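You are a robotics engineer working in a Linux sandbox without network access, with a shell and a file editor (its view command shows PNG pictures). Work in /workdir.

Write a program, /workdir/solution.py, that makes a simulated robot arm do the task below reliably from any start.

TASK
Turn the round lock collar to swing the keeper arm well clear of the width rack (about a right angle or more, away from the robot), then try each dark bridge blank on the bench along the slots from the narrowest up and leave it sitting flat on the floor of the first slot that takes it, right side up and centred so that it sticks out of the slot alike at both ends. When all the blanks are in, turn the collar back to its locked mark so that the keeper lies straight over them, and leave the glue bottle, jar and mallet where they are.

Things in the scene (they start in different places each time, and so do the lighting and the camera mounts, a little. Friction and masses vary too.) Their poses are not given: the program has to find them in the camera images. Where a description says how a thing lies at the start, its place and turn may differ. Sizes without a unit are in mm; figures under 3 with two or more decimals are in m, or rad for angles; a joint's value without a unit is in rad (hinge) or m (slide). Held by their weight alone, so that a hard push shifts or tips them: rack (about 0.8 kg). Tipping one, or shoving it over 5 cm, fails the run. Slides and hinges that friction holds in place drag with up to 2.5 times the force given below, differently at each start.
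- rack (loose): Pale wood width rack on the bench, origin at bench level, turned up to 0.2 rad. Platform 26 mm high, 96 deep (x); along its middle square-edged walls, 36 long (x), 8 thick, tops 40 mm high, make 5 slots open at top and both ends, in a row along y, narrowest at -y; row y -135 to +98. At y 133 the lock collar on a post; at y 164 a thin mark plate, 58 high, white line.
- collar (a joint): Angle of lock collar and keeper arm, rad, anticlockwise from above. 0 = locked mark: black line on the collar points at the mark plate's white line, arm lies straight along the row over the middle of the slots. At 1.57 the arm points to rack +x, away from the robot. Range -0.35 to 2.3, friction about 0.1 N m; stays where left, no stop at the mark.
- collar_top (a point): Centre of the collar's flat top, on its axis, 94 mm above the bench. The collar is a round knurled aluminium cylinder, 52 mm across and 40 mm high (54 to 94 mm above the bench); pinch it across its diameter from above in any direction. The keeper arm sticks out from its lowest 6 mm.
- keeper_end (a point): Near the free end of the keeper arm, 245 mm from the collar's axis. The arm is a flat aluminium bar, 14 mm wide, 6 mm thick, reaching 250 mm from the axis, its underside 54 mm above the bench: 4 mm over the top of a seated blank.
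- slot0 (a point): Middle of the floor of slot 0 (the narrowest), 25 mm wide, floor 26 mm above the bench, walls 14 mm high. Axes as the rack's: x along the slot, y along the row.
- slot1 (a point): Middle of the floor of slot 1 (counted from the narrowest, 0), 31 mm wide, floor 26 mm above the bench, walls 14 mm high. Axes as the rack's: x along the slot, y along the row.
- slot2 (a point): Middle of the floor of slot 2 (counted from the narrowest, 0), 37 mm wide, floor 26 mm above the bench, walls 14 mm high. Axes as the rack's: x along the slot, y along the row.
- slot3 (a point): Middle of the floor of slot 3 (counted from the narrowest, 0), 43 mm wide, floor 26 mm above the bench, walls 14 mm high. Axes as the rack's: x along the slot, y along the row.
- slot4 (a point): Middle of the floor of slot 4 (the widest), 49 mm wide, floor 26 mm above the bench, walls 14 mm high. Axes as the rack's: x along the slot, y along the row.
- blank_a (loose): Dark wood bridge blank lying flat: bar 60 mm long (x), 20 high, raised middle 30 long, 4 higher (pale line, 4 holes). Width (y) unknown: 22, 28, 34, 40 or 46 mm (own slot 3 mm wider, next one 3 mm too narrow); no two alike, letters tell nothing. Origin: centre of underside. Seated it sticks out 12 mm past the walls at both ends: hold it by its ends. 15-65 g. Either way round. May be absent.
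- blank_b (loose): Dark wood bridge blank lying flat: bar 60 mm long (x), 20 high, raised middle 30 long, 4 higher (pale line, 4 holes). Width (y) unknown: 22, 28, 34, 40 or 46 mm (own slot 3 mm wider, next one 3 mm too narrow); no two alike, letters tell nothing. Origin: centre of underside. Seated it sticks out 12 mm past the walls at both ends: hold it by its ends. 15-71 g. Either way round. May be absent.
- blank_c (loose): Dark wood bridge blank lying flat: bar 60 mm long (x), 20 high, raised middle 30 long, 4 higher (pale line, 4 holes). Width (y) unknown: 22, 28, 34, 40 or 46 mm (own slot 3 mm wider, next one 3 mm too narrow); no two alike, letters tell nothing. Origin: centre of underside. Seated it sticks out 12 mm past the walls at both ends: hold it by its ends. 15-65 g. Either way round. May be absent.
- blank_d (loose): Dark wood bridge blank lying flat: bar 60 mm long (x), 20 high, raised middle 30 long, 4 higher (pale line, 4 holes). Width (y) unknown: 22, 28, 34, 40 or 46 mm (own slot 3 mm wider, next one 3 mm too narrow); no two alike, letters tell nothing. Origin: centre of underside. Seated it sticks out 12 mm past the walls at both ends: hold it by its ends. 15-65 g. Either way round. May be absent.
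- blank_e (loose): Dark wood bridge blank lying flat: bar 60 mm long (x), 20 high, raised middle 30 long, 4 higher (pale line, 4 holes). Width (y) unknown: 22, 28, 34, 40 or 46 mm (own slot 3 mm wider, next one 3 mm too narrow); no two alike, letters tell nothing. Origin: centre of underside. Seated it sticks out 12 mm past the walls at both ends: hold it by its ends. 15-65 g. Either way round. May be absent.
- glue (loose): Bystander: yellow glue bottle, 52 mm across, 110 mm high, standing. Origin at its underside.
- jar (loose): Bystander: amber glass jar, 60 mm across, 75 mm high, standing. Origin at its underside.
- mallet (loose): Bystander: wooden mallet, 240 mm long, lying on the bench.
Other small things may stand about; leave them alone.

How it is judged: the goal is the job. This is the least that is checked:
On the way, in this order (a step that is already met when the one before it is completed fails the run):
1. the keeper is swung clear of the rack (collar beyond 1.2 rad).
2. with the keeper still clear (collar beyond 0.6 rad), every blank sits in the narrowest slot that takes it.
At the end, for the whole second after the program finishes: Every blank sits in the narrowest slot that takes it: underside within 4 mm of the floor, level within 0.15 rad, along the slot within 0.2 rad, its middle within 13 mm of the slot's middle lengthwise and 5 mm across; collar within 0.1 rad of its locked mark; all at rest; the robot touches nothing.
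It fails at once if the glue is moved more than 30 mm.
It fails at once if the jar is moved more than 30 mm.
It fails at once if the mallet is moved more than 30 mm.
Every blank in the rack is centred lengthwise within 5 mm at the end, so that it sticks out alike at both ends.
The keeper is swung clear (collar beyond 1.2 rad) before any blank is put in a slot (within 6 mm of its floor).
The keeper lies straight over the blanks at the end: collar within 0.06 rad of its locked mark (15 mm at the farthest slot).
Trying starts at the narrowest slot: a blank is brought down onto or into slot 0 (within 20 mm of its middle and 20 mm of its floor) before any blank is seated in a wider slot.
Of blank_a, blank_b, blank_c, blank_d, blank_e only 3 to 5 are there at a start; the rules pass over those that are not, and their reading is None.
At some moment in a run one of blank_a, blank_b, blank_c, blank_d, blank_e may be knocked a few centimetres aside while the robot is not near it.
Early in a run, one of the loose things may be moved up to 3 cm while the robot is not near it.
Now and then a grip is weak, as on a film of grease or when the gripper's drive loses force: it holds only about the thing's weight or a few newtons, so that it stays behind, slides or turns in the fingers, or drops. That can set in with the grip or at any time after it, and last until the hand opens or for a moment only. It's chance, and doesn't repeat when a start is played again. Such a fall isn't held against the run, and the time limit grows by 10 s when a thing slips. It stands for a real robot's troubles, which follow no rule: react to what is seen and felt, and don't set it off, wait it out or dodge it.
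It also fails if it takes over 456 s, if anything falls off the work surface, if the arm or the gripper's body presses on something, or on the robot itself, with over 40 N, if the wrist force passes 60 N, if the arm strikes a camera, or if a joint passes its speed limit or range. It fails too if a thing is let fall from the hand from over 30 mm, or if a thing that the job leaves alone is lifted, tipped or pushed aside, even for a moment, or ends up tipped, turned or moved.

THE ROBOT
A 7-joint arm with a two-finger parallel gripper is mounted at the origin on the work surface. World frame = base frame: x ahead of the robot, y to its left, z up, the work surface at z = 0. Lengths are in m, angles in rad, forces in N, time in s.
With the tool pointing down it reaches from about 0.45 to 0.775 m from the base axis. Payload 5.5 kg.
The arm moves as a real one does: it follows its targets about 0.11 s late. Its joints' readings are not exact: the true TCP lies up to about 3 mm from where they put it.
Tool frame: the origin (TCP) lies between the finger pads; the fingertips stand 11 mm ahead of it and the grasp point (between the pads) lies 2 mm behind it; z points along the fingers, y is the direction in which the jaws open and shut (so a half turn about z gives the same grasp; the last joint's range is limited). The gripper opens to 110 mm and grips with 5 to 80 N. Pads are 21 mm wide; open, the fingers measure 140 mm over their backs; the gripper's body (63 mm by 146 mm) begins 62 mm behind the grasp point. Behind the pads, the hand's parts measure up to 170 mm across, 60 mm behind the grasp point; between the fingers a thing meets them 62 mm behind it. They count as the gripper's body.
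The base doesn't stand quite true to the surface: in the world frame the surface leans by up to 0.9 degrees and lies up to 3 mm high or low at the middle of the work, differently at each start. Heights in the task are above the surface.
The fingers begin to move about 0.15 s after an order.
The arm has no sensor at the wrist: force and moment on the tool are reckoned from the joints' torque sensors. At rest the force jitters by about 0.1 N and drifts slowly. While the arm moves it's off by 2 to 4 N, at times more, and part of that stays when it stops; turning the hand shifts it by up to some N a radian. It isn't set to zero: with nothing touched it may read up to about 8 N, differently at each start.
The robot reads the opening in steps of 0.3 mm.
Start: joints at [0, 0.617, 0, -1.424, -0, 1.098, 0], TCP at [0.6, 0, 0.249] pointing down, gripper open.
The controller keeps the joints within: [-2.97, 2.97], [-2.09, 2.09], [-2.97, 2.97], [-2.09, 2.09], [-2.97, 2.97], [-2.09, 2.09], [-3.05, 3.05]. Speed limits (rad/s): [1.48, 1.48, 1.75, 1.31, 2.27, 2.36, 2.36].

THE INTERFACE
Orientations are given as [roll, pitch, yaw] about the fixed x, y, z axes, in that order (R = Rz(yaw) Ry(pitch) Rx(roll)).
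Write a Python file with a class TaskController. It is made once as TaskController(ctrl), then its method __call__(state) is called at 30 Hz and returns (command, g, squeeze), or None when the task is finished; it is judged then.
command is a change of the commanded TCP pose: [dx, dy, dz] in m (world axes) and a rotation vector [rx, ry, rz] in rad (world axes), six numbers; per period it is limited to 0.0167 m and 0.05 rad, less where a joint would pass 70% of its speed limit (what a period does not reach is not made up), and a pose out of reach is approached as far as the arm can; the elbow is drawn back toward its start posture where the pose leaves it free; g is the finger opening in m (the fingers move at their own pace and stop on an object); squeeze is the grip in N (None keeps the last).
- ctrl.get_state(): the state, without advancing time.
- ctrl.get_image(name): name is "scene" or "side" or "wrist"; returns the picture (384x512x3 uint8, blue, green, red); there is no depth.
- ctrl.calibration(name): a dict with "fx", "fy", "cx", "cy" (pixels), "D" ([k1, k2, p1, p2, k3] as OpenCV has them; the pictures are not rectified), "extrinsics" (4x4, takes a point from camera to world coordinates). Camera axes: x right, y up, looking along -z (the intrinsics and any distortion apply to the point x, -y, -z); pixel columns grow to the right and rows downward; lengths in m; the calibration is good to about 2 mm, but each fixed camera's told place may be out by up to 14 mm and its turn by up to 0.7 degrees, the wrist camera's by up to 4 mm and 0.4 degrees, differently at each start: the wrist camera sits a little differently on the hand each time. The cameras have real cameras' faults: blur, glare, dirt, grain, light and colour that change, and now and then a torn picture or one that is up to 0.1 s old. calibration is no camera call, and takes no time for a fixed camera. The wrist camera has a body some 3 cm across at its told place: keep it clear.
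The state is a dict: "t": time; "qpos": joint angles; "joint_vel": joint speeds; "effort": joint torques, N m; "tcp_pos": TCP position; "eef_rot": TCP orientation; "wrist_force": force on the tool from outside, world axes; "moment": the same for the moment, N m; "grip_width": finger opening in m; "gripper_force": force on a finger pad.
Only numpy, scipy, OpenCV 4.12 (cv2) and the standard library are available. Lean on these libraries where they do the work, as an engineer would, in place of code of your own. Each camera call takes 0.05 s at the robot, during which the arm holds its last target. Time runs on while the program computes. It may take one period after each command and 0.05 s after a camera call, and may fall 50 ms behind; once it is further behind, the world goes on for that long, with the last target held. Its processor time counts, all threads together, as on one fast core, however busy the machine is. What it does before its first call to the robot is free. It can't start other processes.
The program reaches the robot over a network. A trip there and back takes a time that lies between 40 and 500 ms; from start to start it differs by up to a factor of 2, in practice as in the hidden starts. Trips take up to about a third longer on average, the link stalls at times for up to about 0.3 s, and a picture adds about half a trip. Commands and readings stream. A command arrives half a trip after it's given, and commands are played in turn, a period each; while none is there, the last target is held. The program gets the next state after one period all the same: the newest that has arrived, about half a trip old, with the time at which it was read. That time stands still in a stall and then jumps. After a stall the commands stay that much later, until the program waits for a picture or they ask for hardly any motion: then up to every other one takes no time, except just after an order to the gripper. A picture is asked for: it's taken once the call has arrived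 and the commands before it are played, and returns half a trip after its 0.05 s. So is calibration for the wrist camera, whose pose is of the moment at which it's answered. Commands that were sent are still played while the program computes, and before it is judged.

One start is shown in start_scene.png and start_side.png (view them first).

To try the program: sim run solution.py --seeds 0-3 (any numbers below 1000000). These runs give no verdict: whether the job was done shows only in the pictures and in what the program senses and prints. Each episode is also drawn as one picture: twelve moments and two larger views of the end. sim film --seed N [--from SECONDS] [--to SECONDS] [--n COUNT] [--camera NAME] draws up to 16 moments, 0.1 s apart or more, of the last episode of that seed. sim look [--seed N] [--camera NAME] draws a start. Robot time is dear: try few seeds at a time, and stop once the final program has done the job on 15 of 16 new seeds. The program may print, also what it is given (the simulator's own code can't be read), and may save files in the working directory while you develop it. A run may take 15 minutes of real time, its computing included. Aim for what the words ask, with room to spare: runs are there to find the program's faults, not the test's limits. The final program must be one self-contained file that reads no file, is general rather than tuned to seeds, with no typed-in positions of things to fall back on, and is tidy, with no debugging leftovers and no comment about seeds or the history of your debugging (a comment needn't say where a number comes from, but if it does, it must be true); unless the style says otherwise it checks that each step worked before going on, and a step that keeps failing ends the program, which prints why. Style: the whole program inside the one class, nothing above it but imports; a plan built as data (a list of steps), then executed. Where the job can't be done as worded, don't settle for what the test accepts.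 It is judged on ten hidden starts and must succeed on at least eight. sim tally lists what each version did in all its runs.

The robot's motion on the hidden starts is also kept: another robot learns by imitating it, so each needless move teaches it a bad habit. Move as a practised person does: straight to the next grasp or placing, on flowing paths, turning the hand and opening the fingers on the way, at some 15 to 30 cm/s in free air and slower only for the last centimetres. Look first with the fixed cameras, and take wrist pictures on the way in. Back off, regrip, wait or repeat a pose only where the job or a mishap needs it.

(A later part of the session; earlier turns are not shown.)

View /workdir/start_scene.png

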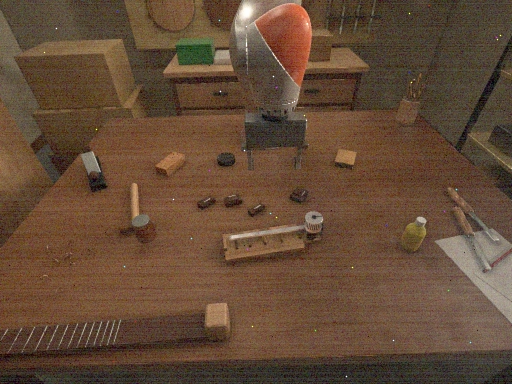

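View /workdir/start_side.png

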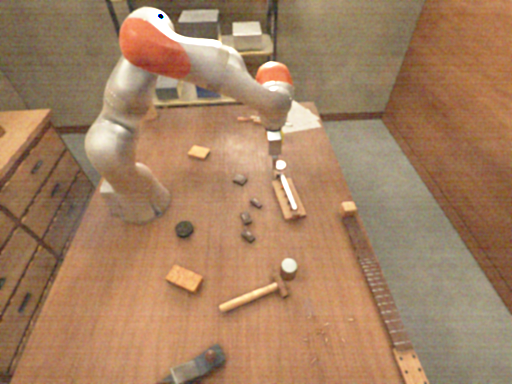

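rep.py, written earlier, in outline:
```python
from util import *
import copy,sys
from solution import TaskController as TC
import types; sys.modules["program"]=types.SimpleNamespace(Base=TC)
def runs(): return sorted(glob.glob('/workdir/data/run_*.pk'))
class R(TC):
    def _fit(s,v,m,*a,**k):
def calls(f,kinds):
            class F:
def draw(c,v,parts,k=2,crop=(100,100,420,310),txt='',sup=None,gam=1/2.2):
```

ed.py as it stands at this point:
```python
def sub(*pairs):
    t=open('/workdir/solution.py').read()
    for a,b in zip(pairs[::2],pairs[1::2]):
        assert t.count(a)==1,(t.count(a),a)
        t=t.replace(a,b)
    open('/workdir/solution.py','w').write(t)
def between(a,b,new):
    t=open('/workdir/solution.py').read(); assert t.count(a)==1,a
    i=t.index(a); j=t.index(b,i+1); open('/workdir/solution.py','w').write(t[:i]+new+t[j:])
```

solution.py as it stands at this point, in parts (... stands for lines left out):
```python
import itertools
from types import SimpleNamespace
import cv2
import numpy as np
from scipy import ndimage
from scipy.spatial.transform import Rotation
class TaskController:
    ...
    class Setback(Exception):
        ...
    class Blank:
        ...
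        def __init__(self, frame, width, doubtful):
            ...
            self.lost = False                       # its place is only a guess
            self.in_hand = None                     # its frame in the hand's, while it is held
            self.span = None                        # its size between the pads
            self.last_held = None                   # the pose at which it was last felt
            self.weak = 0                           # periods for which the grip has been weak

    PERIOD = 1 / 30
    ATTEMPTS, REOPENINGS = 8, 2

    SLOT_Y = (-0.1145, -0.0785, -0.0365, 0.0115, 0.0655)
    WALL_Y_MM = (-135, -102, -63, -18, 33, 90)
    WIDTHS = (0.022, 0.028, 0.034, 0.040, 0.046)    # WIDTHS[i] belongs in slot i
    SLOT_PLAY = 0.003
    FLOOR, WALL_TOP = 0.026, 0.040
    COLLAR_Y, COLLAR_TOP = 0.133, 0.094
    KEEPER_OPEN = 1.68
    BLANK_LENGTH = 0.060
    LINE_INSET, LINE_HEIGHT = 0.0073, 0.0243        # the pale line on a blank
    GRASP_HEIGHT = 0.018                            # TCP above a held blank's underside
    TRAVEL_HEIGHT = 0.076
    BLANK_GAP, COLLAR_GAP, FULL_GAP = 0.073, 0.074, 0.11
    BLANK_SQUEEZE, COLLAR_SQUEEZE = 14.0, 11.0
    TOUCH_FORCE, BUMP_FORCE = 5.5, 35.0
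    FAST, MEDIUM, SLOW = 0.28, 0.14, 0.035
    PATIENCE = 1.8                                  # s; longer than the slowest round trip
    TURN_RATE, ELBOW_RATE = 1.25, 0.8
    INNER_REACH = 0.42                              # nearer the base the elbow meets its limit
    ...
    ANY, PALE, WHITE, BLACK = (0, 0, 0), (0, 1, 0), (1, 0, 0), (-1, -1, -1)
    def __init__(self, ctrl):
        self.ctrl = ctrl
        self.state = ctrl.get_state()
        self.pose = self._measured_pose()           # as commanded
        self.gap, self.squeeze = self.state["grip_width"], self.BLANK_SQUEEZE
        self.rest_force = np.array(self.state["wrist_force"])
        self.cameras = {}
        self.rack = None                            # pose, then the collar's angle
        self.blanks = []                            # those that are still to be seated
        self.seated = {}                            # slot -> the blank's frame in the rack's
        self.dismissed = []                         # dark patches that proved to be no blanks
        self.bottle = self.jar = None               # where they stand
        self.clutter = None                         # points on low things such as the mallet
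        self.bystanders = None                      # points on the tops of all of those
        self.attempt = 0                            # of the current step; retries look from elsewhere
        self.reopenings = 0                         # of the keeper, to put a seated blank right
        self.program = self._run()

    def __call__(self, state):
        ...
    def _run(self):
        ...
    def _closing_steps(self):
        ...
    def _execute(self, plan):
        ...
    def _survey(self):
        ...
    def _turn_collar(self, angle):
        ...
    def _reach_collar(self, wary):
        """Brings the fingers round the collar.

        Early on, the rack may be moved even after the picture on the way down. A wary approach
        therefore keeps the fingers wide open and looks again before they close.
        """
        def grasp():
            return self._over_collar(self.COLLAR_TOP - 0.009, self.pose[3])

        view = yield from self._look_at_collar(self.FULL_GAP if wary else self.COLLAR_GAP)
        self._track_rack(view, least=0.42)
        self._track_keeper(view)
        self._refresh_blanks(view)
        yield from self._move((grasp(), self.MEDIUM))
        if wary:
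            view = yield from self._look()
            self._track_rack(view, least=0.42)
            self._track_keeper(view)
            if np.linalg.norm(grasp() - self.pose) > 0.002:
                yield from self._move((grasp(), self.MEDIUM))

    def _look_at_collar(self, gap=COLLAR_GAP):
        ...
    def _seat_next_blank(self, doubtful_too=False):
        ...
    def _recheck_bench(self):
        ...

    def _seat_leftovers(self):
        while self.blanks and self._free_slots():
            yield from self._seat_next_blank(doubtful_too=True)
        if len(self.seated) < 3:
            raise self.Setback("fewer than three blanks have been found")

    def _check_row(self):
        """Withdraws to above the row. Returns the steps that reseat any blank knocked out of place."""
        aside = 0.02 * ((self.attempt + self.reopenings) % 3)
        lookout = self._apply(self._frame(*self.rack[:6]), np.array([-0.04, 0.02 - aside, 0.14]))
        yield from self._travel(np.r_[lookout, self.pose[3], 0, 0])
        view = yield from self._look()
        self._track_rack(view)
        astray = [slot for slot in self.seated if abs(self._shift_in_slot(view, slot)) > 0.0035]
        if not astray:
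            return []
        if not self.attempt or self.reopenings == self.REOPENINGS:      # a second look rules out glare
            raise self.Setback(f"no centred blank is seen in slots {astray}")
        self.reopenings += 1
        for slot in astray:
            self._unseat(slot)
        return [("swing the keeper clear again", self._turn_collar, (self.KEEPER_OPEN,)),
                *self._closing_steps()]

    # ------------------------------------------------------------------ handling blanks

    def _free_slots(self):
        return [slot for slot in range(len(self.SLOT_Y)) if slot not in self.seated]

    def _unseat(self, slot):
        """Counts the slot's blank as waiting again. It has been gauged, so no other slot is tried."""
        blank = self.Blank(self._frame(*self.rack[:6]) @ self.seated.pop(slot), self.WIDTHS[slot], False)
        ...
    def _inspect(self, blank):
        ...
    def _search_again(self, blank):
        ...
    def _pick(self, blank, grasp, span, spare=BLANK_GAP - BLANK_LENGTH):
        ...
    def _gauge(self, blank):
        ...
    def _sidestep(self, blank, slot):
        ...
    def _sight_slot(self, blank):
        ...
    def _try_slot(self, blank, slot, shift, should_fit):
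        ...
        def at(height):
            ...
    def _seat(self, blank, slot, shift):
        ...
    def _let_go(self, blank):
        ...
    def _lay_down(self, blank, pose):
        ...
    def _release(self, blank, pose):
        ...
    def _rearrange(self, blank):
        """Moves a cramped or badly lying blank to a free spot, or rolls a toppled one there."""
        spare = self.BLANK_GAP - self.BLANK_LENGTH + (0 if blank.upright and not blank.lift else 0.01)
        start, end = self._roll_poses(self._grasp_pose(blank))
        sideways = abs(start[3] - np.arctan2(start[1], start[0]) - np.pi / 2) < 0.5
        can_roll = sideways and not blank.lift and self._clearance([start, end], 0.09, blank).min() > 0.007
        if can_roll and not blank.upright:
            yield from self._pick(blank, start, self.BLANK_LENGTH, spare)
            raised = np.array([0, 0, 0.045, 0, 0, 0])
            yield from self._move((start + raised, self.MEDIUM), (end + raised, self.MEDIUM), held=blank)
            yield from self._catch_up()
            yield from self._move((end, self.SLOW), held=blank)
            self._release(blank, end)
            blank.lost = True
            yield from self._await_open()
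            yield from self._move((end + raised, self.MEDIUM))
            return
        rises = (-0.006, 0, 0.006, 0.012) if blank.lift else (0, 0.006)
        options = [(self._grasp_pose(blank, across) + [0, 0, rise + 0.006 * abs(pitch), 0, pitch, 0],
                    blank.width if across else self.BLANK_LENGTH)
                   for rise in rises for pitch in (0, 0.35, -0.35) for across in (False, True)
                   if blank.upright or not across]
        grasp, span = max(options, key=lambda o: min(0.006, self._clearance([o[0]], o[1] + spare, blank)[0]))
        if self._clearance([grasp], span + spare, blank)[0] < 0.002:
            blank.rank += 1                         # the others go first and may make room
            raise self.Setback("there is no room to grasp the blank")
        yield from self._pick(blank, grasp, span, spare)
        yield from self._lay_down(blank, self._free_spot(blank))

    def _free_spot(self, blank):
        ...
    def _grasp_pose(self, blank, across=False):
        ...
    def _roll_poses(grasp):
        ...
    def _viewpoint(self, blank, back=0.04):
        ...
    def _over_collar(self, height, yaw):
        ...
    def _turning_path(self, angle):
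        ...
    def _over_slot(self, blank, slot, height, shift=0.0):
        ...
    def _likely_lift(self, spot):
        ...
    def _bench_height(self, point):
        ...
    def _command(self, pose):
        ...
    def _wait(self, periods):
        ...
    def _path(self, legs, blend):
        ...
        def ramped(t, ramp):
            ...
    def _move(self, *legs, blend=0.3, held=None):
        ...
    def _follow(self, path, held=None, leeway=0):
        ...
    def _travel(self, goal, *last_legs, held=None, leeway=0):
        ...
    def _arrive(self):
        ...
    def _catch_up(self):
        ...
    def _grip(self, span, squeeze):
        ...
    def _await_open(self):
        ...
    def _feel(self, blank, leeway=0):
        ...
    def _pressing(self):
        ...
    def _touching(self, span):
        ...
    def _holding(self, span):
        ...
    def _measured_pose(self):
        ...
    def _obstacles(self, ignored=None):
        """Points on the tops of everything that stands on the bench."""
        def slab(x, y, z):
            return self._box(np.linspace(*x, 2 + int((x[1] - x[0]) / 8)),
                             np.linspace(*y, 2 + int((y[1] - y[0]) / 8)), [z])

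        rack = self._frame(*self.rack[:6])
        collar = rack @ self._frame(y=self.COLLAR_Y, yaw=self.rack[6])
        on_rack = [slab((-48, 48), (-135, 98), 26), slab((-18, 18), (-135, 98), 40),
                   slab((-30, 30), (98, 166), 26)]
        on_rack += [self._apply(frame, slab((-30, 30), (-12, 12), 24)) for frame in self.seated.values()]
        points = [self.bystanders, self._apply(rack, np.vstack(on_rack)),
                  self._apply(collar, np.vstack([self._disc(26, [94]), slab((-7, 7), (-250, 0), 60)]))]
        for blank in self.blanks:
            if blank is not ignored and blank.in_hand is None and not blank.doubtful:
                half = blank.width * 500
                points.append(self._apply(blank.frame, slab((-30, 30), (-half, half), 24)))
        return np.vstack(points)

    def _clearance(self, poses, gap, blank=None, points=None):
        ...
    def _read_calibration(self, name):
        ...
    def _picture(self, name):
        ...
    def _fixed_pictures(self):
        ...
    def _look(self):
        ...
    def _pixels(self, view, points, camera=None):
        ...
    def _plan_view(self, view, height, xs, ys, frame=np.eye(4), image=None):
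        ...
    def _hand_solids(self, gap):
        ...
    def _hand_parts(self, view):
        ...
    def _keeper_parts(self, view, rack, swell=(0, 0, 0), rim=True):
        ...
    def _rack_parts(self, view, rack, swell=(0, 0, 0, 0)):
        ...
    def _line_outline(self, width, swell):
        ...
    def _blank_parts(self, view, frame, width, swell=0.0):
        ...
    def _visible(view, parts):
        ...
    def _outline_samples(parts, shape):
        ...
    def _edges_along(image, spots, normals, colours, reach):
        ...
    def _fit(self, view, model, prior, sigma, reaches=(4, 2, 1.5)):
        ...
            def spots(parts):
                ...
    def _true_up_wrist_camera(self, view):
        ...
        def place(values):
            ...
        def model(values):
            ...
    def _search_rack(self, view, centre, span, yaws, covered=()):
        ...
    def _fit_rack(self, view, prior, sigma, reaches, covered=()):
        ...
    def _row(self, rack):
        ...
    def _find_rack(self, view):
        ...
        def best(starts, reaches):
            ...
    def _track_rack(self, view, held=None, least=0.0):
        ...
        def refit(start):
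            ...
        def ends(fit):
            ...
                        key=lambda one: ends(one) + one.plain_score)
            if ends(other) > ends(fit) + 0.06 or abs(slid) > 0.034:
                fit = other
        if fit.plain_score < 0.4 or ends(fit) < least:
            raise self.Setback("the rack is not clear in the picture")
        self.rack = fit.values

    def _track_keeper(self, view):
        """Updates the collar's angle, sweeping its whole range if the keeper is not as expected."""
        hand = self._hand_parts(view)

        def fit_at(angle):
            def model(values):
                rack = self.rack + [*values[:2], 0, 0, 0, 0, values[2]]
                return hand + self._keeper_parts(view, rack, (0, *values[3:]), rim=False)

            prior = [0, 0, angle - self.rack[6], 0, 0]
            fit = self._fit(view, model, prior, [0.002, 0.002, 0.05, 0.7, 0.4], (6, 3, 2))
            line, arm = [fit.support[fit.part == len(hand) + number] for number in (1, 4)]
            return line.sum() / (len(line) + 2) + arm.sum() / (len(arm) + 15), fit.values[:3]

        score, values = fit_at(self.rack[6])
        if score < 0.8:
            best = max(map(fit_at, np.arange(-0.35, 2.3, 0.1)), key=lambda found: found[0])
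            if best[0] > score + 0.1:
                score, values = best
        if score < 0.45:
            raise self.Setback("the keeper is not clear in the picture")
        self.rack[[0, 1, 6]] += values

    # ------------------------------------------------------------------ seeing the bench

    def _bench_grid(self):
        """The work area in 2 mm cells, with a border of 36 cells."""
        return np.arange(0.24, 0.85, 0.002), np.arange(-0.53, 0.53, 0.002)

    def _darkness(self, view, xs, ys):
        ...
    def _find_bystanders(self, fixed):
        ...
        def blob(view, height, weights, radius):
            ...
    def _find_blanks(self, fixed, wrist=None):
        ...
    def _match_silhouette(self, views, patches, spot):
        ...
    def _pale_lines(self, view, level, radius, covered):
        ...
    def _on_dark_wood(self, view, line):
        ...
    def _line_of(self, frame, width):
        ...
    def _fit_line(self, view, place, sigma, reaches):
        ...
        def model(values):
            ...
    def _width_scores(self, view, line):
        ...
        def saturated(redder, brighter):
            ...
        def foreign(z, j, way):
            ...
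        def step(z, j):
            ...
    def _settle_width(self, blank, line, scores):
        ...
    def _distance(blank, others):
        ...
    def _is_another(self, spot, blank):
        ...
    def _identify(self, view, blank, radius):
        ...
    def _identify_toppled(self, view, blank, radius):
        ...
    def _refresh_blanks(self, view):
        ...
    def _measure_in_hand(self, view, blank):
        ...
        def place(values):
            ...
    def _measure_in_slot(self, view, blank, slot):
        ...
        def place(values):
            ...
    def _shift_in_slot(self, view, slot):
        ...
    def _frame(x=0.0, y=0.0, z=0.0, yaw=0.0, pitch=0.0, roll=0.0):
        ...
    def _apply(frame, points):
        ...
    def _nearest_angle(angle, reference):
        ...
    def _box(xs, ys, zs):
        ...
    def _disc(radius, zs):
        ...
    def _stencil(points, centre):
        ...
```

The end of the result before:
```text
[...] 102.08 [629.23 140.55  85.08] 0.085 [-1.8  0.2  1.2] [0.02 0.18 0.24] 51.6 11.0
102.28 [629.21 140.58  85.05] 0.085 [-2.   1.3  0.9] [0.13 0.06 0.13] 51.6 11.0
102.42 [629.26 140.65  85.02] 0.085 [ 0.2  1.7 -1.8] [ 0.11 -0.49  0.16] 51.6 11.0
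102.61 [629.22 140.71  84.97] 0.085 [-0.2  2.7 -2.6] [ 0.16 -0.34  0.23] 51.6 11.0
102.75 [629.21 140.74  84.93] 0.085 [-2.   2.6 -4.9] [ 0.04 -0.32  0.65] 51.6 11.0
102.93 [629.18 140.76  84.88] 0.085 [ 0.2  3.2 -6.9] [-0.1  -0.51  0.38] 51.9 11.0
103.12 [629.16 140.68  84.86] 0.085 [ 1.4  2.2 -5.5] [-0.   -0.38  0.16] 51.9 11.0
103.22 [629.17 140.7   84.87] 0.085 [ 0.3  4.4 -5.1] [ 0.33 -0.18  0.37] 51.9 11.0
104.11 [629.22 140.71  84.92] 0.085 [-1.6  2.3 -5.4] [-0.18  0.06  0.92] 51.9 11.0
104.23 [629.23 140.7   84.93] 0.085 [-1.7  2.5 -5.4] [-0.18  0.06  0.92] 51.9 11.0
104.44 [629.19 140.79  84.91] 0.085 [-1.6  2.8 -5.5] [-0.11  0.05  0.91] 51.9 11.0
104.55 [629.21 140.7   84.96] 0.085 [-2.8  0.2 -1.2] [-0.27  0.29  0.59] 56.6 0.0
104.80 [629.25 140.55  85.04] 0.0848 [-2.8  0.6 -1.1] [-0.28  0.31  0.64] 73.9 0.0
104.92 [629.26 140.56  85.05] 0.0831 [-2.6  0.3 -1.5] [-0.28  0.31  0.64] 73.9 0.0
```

```bash
cd /workdir && cat > t54.py <<'E'
from rep import *
ims=[]
for c,v,what,a,t in calls(sys.argv[1],('rack',)):
    if not float(sys.argv[2])<t<float(sys.argv[3]): continue
    try: c._track_rack(v,*a)
    except Exception as e: print(e)
    f=min(c.fits,key=lambda f:abs(f.values[:7]-c.rack).sum())
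    ims.append(draw(c,v,f.parts,k=1,crop=(0,0,512,330),txt='%.1f %.2f w%.2f c%.2f n%d'%(t,f.plain_score,f.wall_score,f.collar_score,len(c.fits))))
sheet(ims,3)
E
python3 t54.py data/run_1799227405.53.pk 70 135
```

View /workdir/m.png

View /workdir/pics/part_24_506.png

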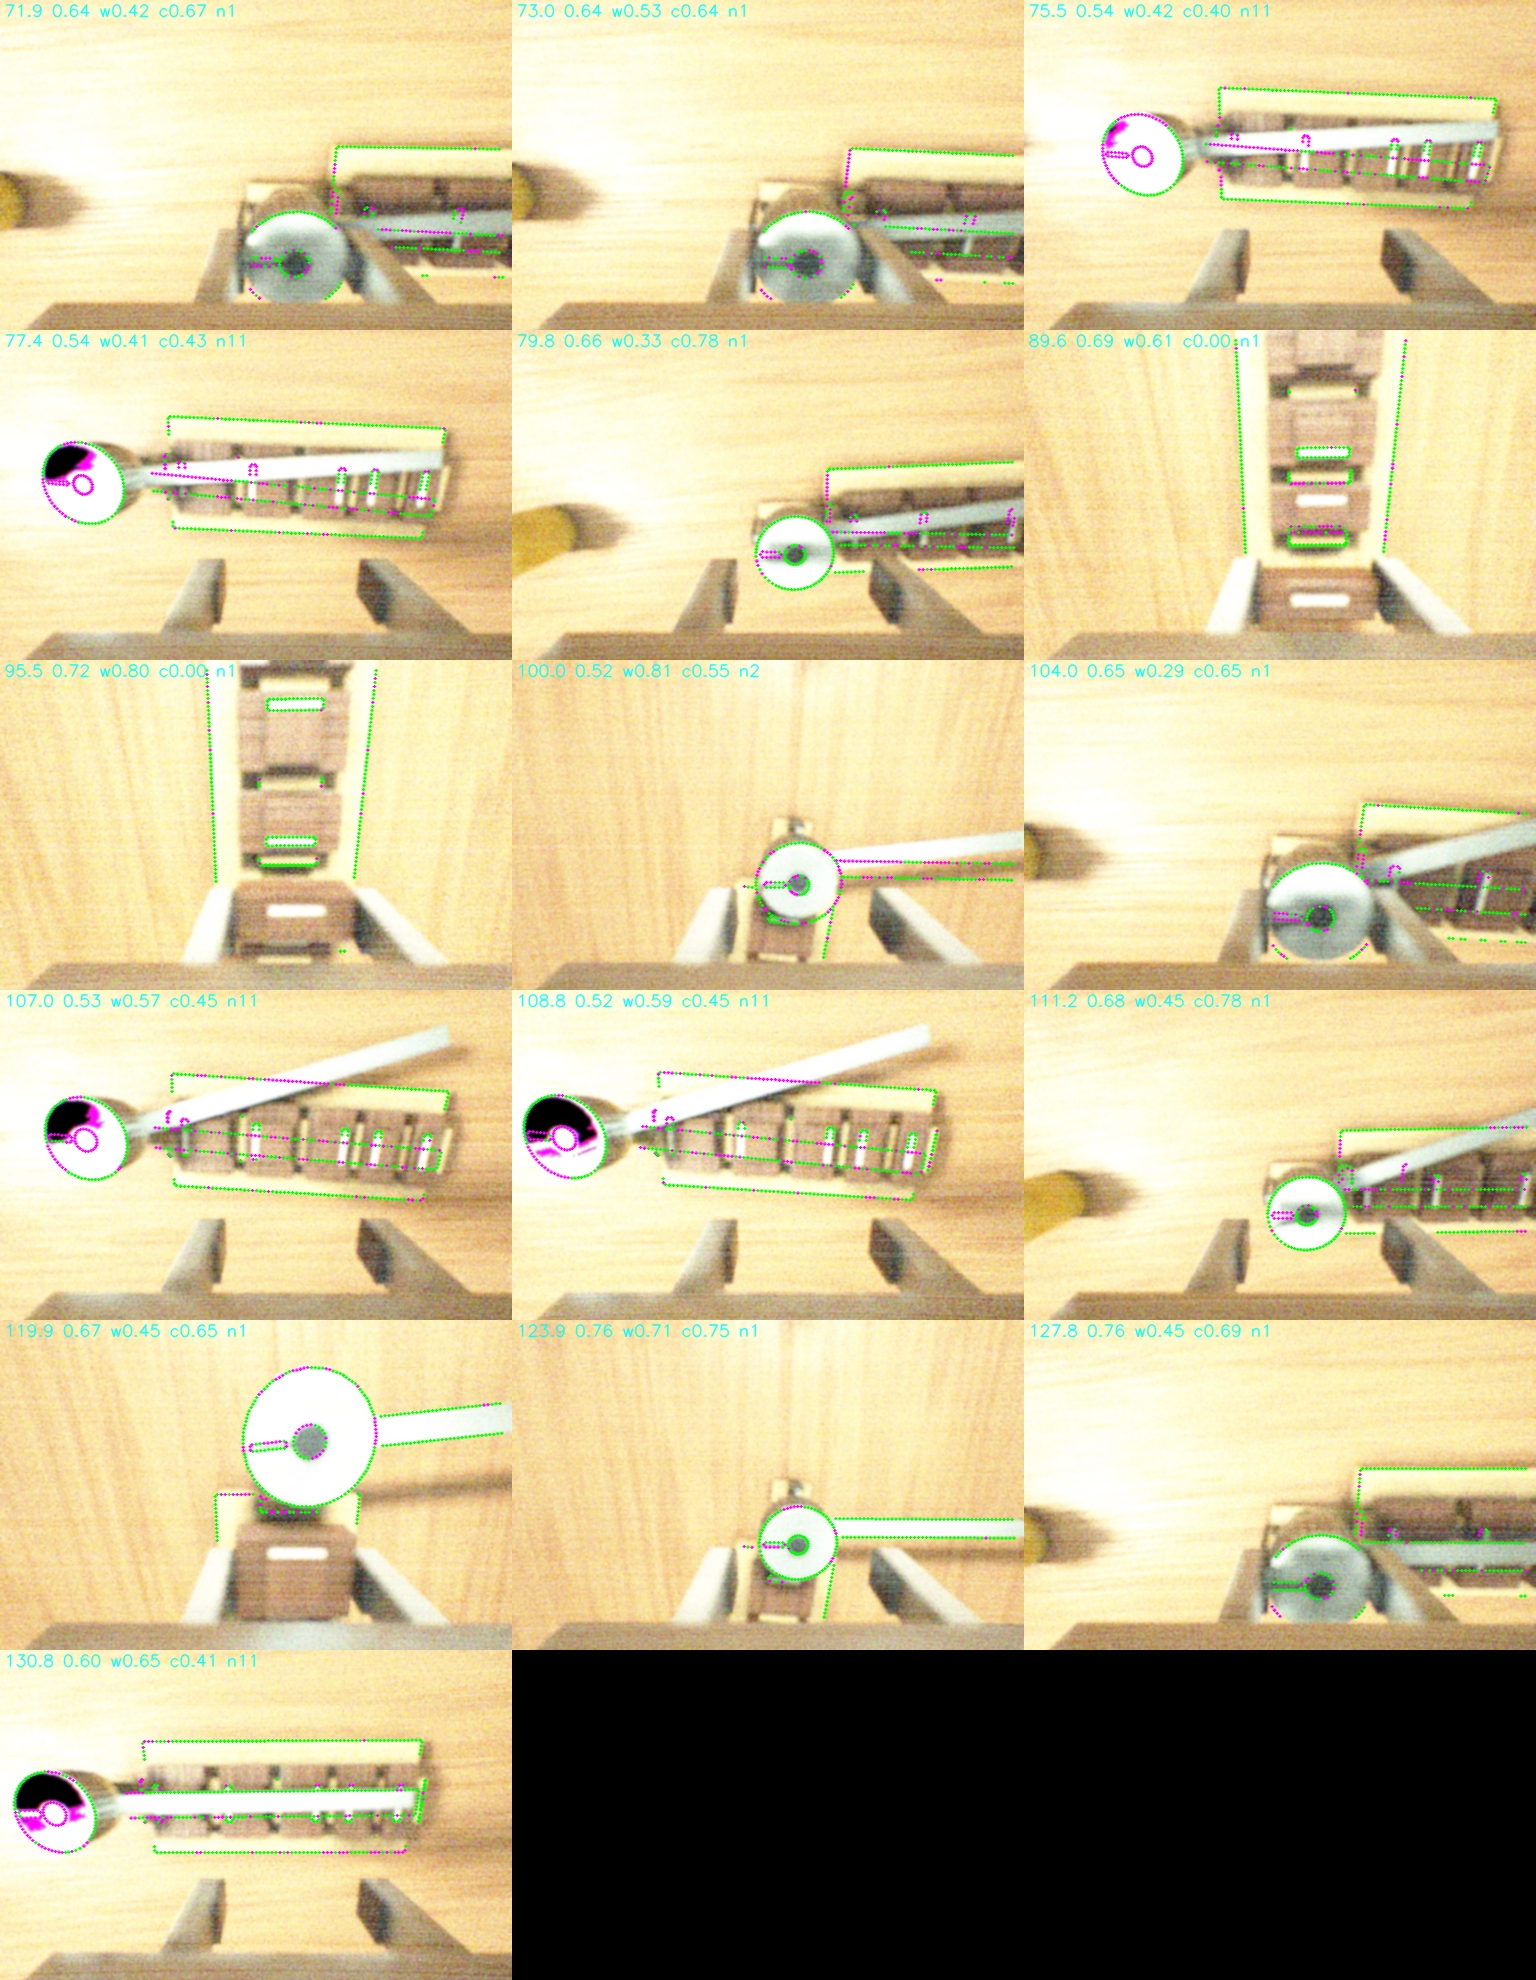

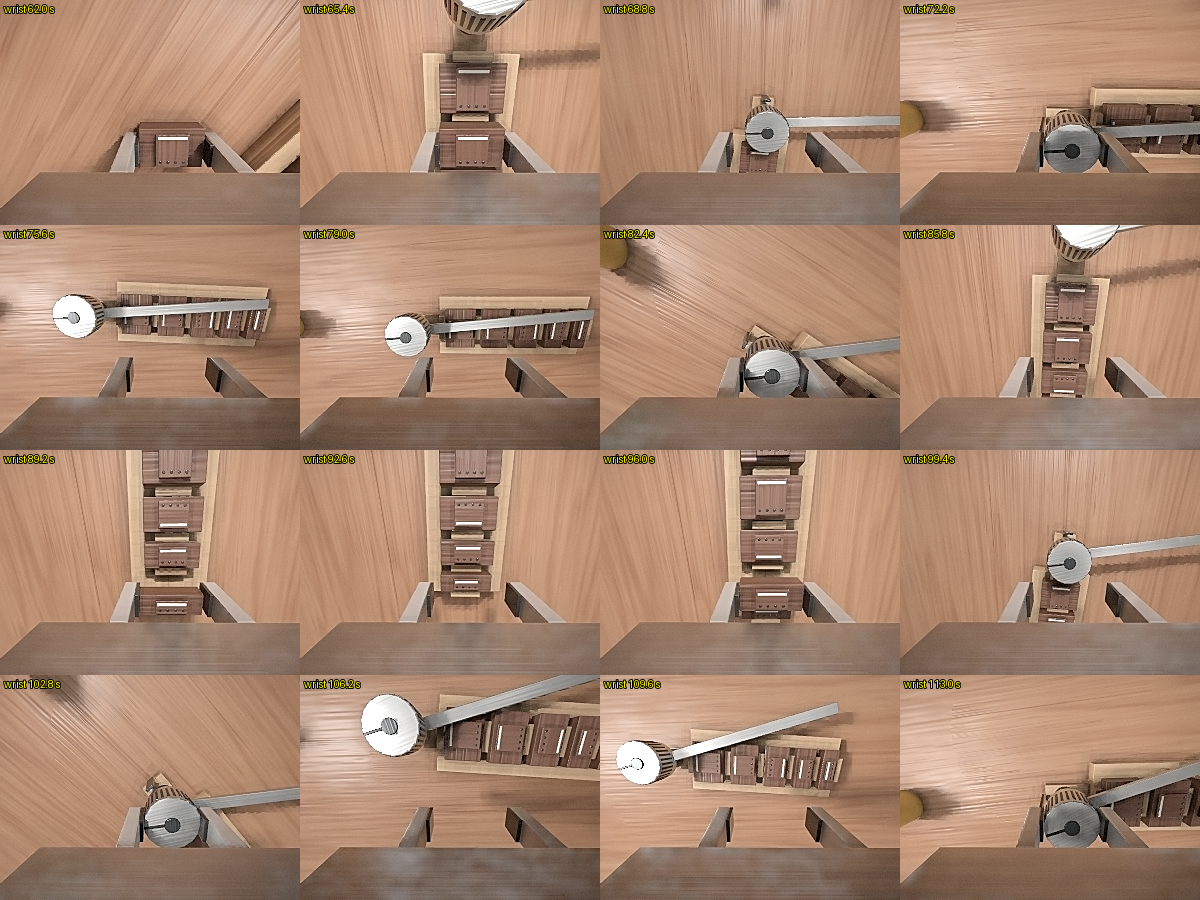

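```bash
cd /workdir && mv data/run_*.pk r4/; cat > t55.py <<'E'
from rep import *
def grey(c,v):
    angles=np.arange(-0.4,2.35,0.01)
    across,along=np.array([-.014,-.003,.003,.014]),np.arange(.036,.245,.004)
    turn=np.stack([np.cos(angles),np.sin(angles)],-1)[:,None,None]
    x=across[:,None]*turn[...,0]+along*turn[...,1]; y=across[:,None]*turn[...,1]-along*turn[...,0]+c.COLLAR_Y
    px=c._pixels(v,c._apply(c._frame(*c.rack[:6]),np.stack([x,y,0*x+.06],-1))).astype(np.float32).reshape(len(angles),-1,2)
    seen=cv2.remap(c._visible(v,c._hand_parts(v))*(v.image.sum(2)>0.002),px,None,cv2.INTER_NEAREST).reshape(x.shape).min(1)
    im=np.log(cv2.remap(v.image,px,None,cv2.INTER_LINEAR)+.01); g=(im[...,0]-im[...,2]).reshape(x.shape)
    con=np.clip(g[:,1:3].min(1)-np.maximum(g[:,0],g[:,3]),-.1,.5)
    return angles,(con*seen).sum(1)/(seen.sum(1)+5)
ims=[]; rows=[]
for f in sorted(glob.glob('r3/run*.pk')+glob.glob('r4/run*.pk')):
  try:
    for c,v,what,a,t in calls(f,('keeper',)):
        an,s=grey(c,v); e=c.rack[6]; c._track_keeper(v); b=an[s.argmax()]
        far=abs(an-b)>.15
        rows.append((s.max(),s[far].max(),b-c.rack[6]))
        if abs(b-c.rack[6])>.045 or s.max()<.12:
            print(f,'%.1f exp %.2f fit %.3f grey %.2f %.2f %.2f'%(t,e,c.rack[6],b,s.max(),s[far].max()))
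            ims.append(draw(c,v,c._hand_parts(v)+c._keeper_parts(v,c.rack+[0,0,0,0,0,0,b-c.rack[6]]),k=1,crop=(150,60,512,330),txt='%.1f fit %.2f grey %.2f %.2f'%(t,c.rack[6],b,s.max())))
  except Exception as ex: print(f,repr(ex))
r=np.array(rows); print(len(r),np.percentile(r,[0,2,10,50,90,98,100],axis=0)); sheet(ims[:25],5)
E
python3 t55.py
```

View /workdir/m.png

```text
r3/run_1799222976.15.pk 77.0 exp 0.00 fit 0.001 grey 0.03 0.00 0.00
r3/run_1799226303.08.pk 65.1 exp 0.00 fit 0.009 grey 0.00 0.09 0.00
r3/run_1799226916.00.pk 71.5 exp 0.00 fit 0.005 grey 0.05 0.33 0.02
r4/run_1799227405.53.pk 71.9 exp 0.00 fit -0.025 grey 0.07 0.35 0.07
r4/run_1799227405.53.pk 73.0 exp 0.00 fit 0.001 grey 0.11 0.33 0.03
r4/run_1799227405.53.pk 79.8 exp -0.05 fit -0.045 grey 0.11 0.37 -0.01
r4/run_1799227405.53.pk 84.0 exp 1.68 fit 1.673 grey 1.86 0.40 0.03
r4/run_1799227405.53.pk 100.0 exp 1.67 fit 1.645 grey 1.80 0.44 0.05
r4/run_1799227405.53.pk 104.0 exp 0.00 fit 0.010 grey 0.38 0.39 0.03
178 [[ 0.   -0.03 -0.04]
 [ 0.23 -0.02 -0.03]
 [ 0.33 -0.02 -0.02]
 [ 0.39  0.01  0.01]
 [ 0.44  0.05  0.03]
 [ 0.44  0.07  0.13]
 [ 0.44  0.09  0.37]]
```

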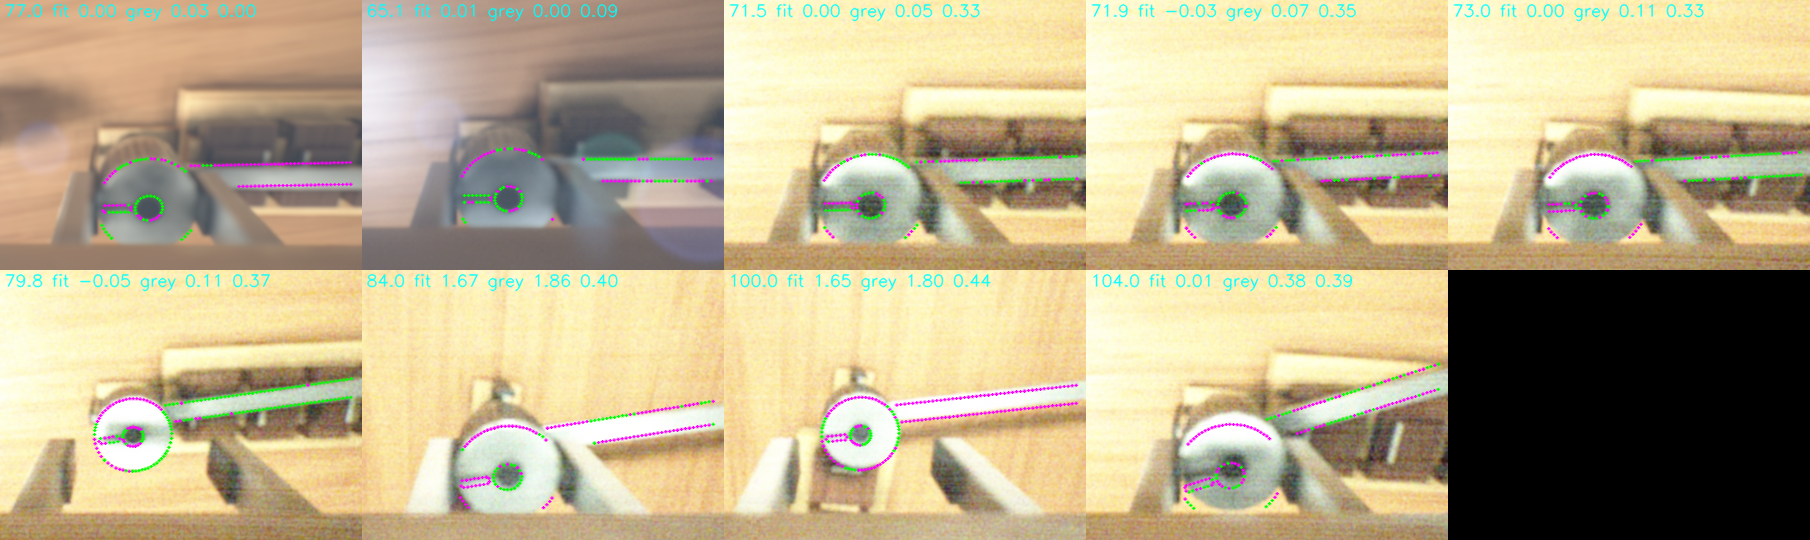

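```bash
cd /workdir && cat > e.py <<'E'
from ed import *
between('    def _track_keeper(','    # ------------------------------------------------------------------ seeing the bench','''    def _search_keeper(self, view):
        """The collar angle at which a grey strip runs over the wood; the expected one if none stands out."""
        angles, radii = np.arange(-0.4, 2.35, 0.01), np.arange(0.036, 0.245, 0.004)
        lanes = np.array([-0.014, -0.003, 0.003, 0.014])
        collar = self._frame(*self.rack[:6]) @ self._frame(y=self.COLLAR_Y)
        visible = self._visible(view, self._hand_parts(view))
        contrasts = []
        for angle in angles:
            strip = (view, 0.06, lanes, -radii, collar @ self._frame(yaw=angle))
            left, *middle, right = np.log(self._plan_view(*strip) + 0.01) @ np.float32([1, 0, -1])
            seen = self._plan_view(*strip, visible).min(axis=0)
            contrast = np.clip(np.minimum(*middle) - np.maximum(left, right), -0.1, 0.5)
            contrasts.append(contrast @ seen / (seen.sum() + 5))
        contrasts = ndimage.gaussian_filter1d(contrasts, 2)
        return angles[contrasts.argmax()] if contrasts.max() > 0.13 else self.rack[6]

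    def _track_keeper(self, view):
        """Updates the collar's angle and place from the keeper arm and the black line."""
        hand = self._hand_parts(view)

        def model(values):
            rack = self.rack + [*values[:2], 0, 0, 0, 0, values[2]]
            return hand + self._keeper_parts(view, rack, (0, *values[3:]), rim=False)

        prior = [0, 0, self._search_keeper(view) - self.rack[6], 0, 0]
        fit = self._fit(view, model, prior, [0.002, 0.002, 0.04, 0.7, 0.4], (6, 3, 2))
        line, arm = [fit.support[fit.part == len(hand) + number] for number in (1, 4)]
        if line.sum() / (len(line) + 2) + arm.sum() / (len(arm) + 15) < 0.45:
            raise self.Setback("the keeper is not clear in the picture")
        self.rack[[0, 1, 6]] += fit.values[:3]

''')
between('    def _check_row(','    # ------------------------------------------------------------------ handling','''    def _check_row(self):
        """Withdraws to above the row. Returns the steps that put right a knocked blank or a skew keeper."""
        aside = 0.02 * ((self.attempt + self.repairs) % 3)
        lookout = self._apply(self._frame(*self.rack[:6]), np.array([-0.04, 0.02 - aside, 0.14]))
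        yield from self._travel(np.r_[lookout, self.pose[3], 0, 0])
        view = yield from self._look()
        self._track_keeper(view)
        self._track_rack(view)
        skew = abs(self.rack[6]) > 0.035            # then it also hides the blanks' ends
        astray = [slot for slot in self.seated if not skew and abs(self._shift_in_slot(view, slot)) > 0.0035]
        if not skew and not astray:
            return []
        if not self.attempt or self.repairs == self.REPAIRS:    # a second look rules out glare
            raise self.Setback("the keeper lies askew" if skew else f"blanks off centre in slots {astray}")
        self.repairs += 1
        for slot in astray:
            self._unseat(slot)
        reopen = [("swing the keeper clear again", self._turn_collar, (self.KEEPER_OPEN,))] if astray else []
        return reopen + self._closing_steps()

''')
sub('ATTEMPTS, REOPENINGS = 8, 2','ATTEMPTS, REPAIRS = 8, 3',
'self.reopenings = 0                         # of the keeper, to put a seated blank right',
'self.repairs = 0                            # times that the last check has called for more work',
'''        on_rack = [slab((-48, 48), (-135, 98), 26), slab((-18, 18), (-135, 98), 40),
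                   slab((-30, 30), (98, 166), 26)]
''','''        on_rack = [slab((-48, 48), (-135, 98), 26), slab((-30, 30), (98, 166), 26)]
        on_rack += [slab((-18, 18), (y, y + 8), 40) for y in self.WALL_Y_MM]
''',
'''        rises = (-0.006, 0, 0.006, 0.012) if blank.lift else (0, 0.006)
''','''        rises = {0: (0, 0.006), self.FLOOR: (0, 0.009)}.get(blank.lift, (-0.006, 0, 0.006, 0.012))
''',
'''        self._track_rack(view, least=0.42)
        self._track_keeper(view)
        self._refresh_blanks(view)
''','''        self._track_rack(view, least=0.42)
        self._track_keeper(view)
        self._refresh_blanks(view)
''')
E
python3 e.py; cat > t56.py <<'E'
from rep import *
import time,prev
rows=[]
for f in sorted(glob.glob('r3/run*.pk')+glob.glob('r4/run*.pk')):
    last=None
    for c,v,what,a,t in calls(f,('keeper','row')):
        if what=='row' and t==last: continue
        last=t; e=c.rack.copy()
        try: prev.TaskController._track_keeper(c,v); o=c.rack.copy()
        except Exception as ex: o=e*np.nan
        c.rack=e.copy(); t0=time.process_time(); g=c._search_keeper(v); dt=time.process_time()-t0
        try: c._track_keeper(v)
        except Exception as ex: print(f,t,what,ex); continue
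        n=c.rack.copy(); rows.append((n[6]-o[6],n[6]-g,dt))
        if what=='row': c._track_rack(v); print('row',f,'%.1f'%t,'%.3f %.3f'%(n[6],c.rack[6]),[round(c._shift_in_slot(v,k)*1e3,1).item() if c._shift_in_slot(v,k)<1 else 99 for k in sorted(c.seated)])
        elif not abs(n[6]-o[6])<.012 or abs(n[6]-g)>.035: print(f,'%.1f exp %.3f old %.3f grey %.2f new %.3f'%(t,e[6],o[6],g,n[6]),(n-e)[:2]*1e3)
print(np.nanpercentile(rows,[0,5,50,95,100],axis=0)*1e3)
E
python3 t56.py
```

```text
r3/run_1799226916.00.pk 9.4 exp 1.680 old 1.643 grey 1.69 new 1.652 [-2.23  1.15]
r3/run_1799226916.00.pk 67.6 exp 1.639 old 1.644 grey 1.66 new 1.663 [0.01 0.1 ]
r3/run_1799226916.00.pk 71.5 exp 0.000 old 0.005 grey 0.06 new 0.048 [0.94 0.4 ]
r3/run_1799226916.00.pk 72.6 exp 0.000 old 0.005 grey 0.03 new 0.024 [-0.14 -0.95]
r4/run_1799227169.55.pk 61.2 exp 0.000 old 0.003 grey 0.03 new 0.022 [0.24 0.26]
row r4/run_1799227169.55.pk 64.3 -0.028 0.015 [0.7, 6.3, 0.7, 0.7, 0.3]
row r4/run_1799227218.64.pk 51.6 -0.008 -0.007 [7.2, -0.3, -16.2, 0.3]
row r4/run_1799227231.90.pk 63.3 0.010 0.010 [0.3, 7.7, -15.2, 99, 1.2]
row r4/run_1799227234.70.pk 70.0 -0.007 -0.009 [-17.2, -18.8, 6.8, 0.3, 0.7]
r4/run_1799227405.53.pk 68.1 exp 1.644 old 1.650 grey 1.68 new 1.680 [-0.31  0.12]
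r4/run_1799227405.53.pk 71.9 exp 0.000 old -0.025 grey 0.08 new 0.045 [1.3  0.47]
r4/run_1799227405.53.pk 73.0 exp 0.000 old 0.001 grey 0.09 new 0.096 [ 0.09 -1.3 ]
row r4/run_1799227405.53.pk 75.5 0.093 0.098 [0.3, -0.3, 1.2, -0.3, 0.3]
row r4/run_1799227405.53.pk 77.4 0.067 0.098 [-0.7, -0.7, 0.3, 0.3, 0.7]
r4/run_1799227405.53.pk 79.8 exp -0.053 old -0.045 grey 0.10 new 0.101 [-0.05 -0.54]
r4/run_1799227405.53.pk 84.0 exp 1.680 old 1.673 grey 1.83 new 1.821 [-0.22  1.29]
r4/run_1799227405.53.pk 100.0 exp 1.668 old 1.645 grey 1.82 new 1.807 [-0.34  1.74]
r4/run_1799227405.53.pk 104.0 exp 0.000 old 0.010 grey 0.37 new 0.330 [ 1.42 -0.  ]
row r4/run_1799227405.53.pk 107.0 0.326 0.332 [-0.3, 0.7, -0.3, 0.3, -0.3]
row r4/run_1799227405.53.pk 108.8 0.332 0.332 [0.3, 0.3, 0.3, 0.3, 99]
r4/run_1799227405.53.pk 127.8 exp 0.000 old 0.003 grey 0.05 new 0.049 [0.88 0.13]
row r4/run_1799227405.53.pk 130.8 0.036 0.019 [-0.7, 0.7, 0.3, 0.7, 0.3]
row r4/run_1799227515.29.pk 63.2 0.008 0.008 [0.3, 7.7, -15.8, 99, 1.2]
row r4/run_1799227515.29.pk 64.2 0.008 0.008 [0.3, 7.7, -15.8, 99, 1.2]
[[ -1.23 -40.3   22.95]
 [ -0.15 -13.63  23.47]
 [  0.01  -0.83  24.51]
 [ 61.09   8.82  25.41]
 [351.09  20.17  26.33]]
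```

```bash
cd /workdir && cat > e.py <<'E'
from ed import *
sub('[0.002, 0.002, 0.04, 0.7, 0.4], (6, 3, 2))','[0.002, 0.002, 0.03, 0.7, 0.4], (4, 2.5, 2))')
E
python3 e.py; sed -i "s/'%.3f %.3f'%(n\[6\],c.rack\[6\])/'grey %.2f %.3f %.3f'%(g,n[6],c.rack[6])/; s/elif not abs(n\[6\]-o\[6\])<.012/elif not abs(n[6]-o[6])<.008 or abs(n-o)[:2].max()>.0008/" t56.py; python3 t56.py
```

```text
r3/run_1799226916.00.pk 4.7 exp 0.200 old 0.186 grey 0.20 new 0.215 [-1.04 -0.33]
r3/run_1799226916.00.pk 9.4 exp 1.680 old 1.643 grey 1.69 new 1.671 [-2.23  1.67]
r3/run_1799226916.00.pk 67.6 exp 1.639 old 1.644 grey 1.66 new 1.663 [0.01 0.1 ]
r3/run_1799226916.00.pk 71.5 exp 0.000 old 0.005 grey 0.06 new 0.048 [0.89 0.27]
r3/run_1799226916.00.pk 72.6 exp 0.000 old 0.005 grey 0.03 new 0.025 [-0.21 -1.02]
r4/run_1799227169.55.pk 61.2 exp 0.000 old 0.003 grey 0.03 new 0.023 [0.11 0.09]
row r4/run_1799227169.55.pk 64.3 grey 0.01 0.011 0.015 [0.7, 6.3, 0.7, 0.7, 0.7]
row r4/run_1799227218.64.pk 51.6 grey -0.01 -0.008 -0.007 [7.2, -0.3, -16.2, 0.3]
row r4/run_1799227231.90.pk 63.3 grey 0.01 0.010 0.010 [0.3, 7.7, -15.2, 99, 1.2]
row r4/run_1799227234.70.pk 70.0 grey -0.01 -0.007 -0.009 [-17.2, -18.8, 6.8, 0.3, 0.7]
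r4/run_1799227405.53.pk 9.4 exp 1.680 old 1.656 grey 1.68 new 1.682 [-1.99 -0.1 ]
r4/run_1799227405.53.pk 68.1 exp 1.644 old 1.650 grey 1.68 new 1.680 [-0.3   0.12]
r4/run_1799227405.53.pk 71.9 exp 0.000 old -0.025 grey 0.08 new 0.071 [1.59 0.29]
r4/run_1799227405.53.pk 73.0 exp 0.000 old 0.001 grey 0.09 new 0.096 [ 0.06 -1.46]
row r4/run_1799227405.53.pk 75.5 grey 0.09 0.093 0.098 [0.3, -0.3, 1.2, -0.3, 0.3]
row r4/run_1799227405.53.pk 77.4 grey 0.09 0.095 0.098 [-0.7, -0.7, 0.3, 0.3, 0.7]
r4/run_1799227405.53.pk 79.8 exp -0.053 old -0.045 grey 0.10 new 0.101 [-0.06 -0.56]
r4/run_1799227405.53.pk 84.0 exp 1.680 old 1.673 grey 1.83 new 1.821 [-0.24  1.28]
r4/run_1799227405.53.pk 100.0 exp 1.668 old 1.645 grey 1.82 new 1.807 [-0.33  1.72]
r4/run_1799227405.53.pk 104.0 exp 0.000 old 0.010 grey 0.37 new 0.370 [ 0.92 -0.03]
row r4/run_1799227405.53.pk 107.0 grey 0.33 0.329 0.332 [-0.3, 0.7, -0.3, 0.3, -0.3]
row r4/run_1799227405.53.pk 108.8 grey 0.33 0.332 0.332 [0.3, 0.3, 0.3, 0.3, 99]
r4/run_1799227405.53.pk 127.8 exp 0.000 old 0.003 grey 0.05 new 0.048 [0.82 0.22]
row r4/run_1799227405.53.pk 130.8 grey 0.02 0.017 0.019 [-0.7, 0.7, 0.3, 0.7, 0.3]
row r4/run_1799227515.29.pk 63.2 grey 0.01 0.008 0.008 [0.3, 7.7, -15.8, 99, 1.2]
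row r4/run_1799227515.29.pk 64.2 grey 0.01 0.008 0.008 [0.3, 7.7, -15.8, 99, 1.2]
[[ -1.87 -33.16  23.37]
 [ -0.21 -12.85  23.68]
 [  0.    -0.46  24.32]
 [ 75.27   8.79  25.26]
 [359.61  20.38  26.89]]
```

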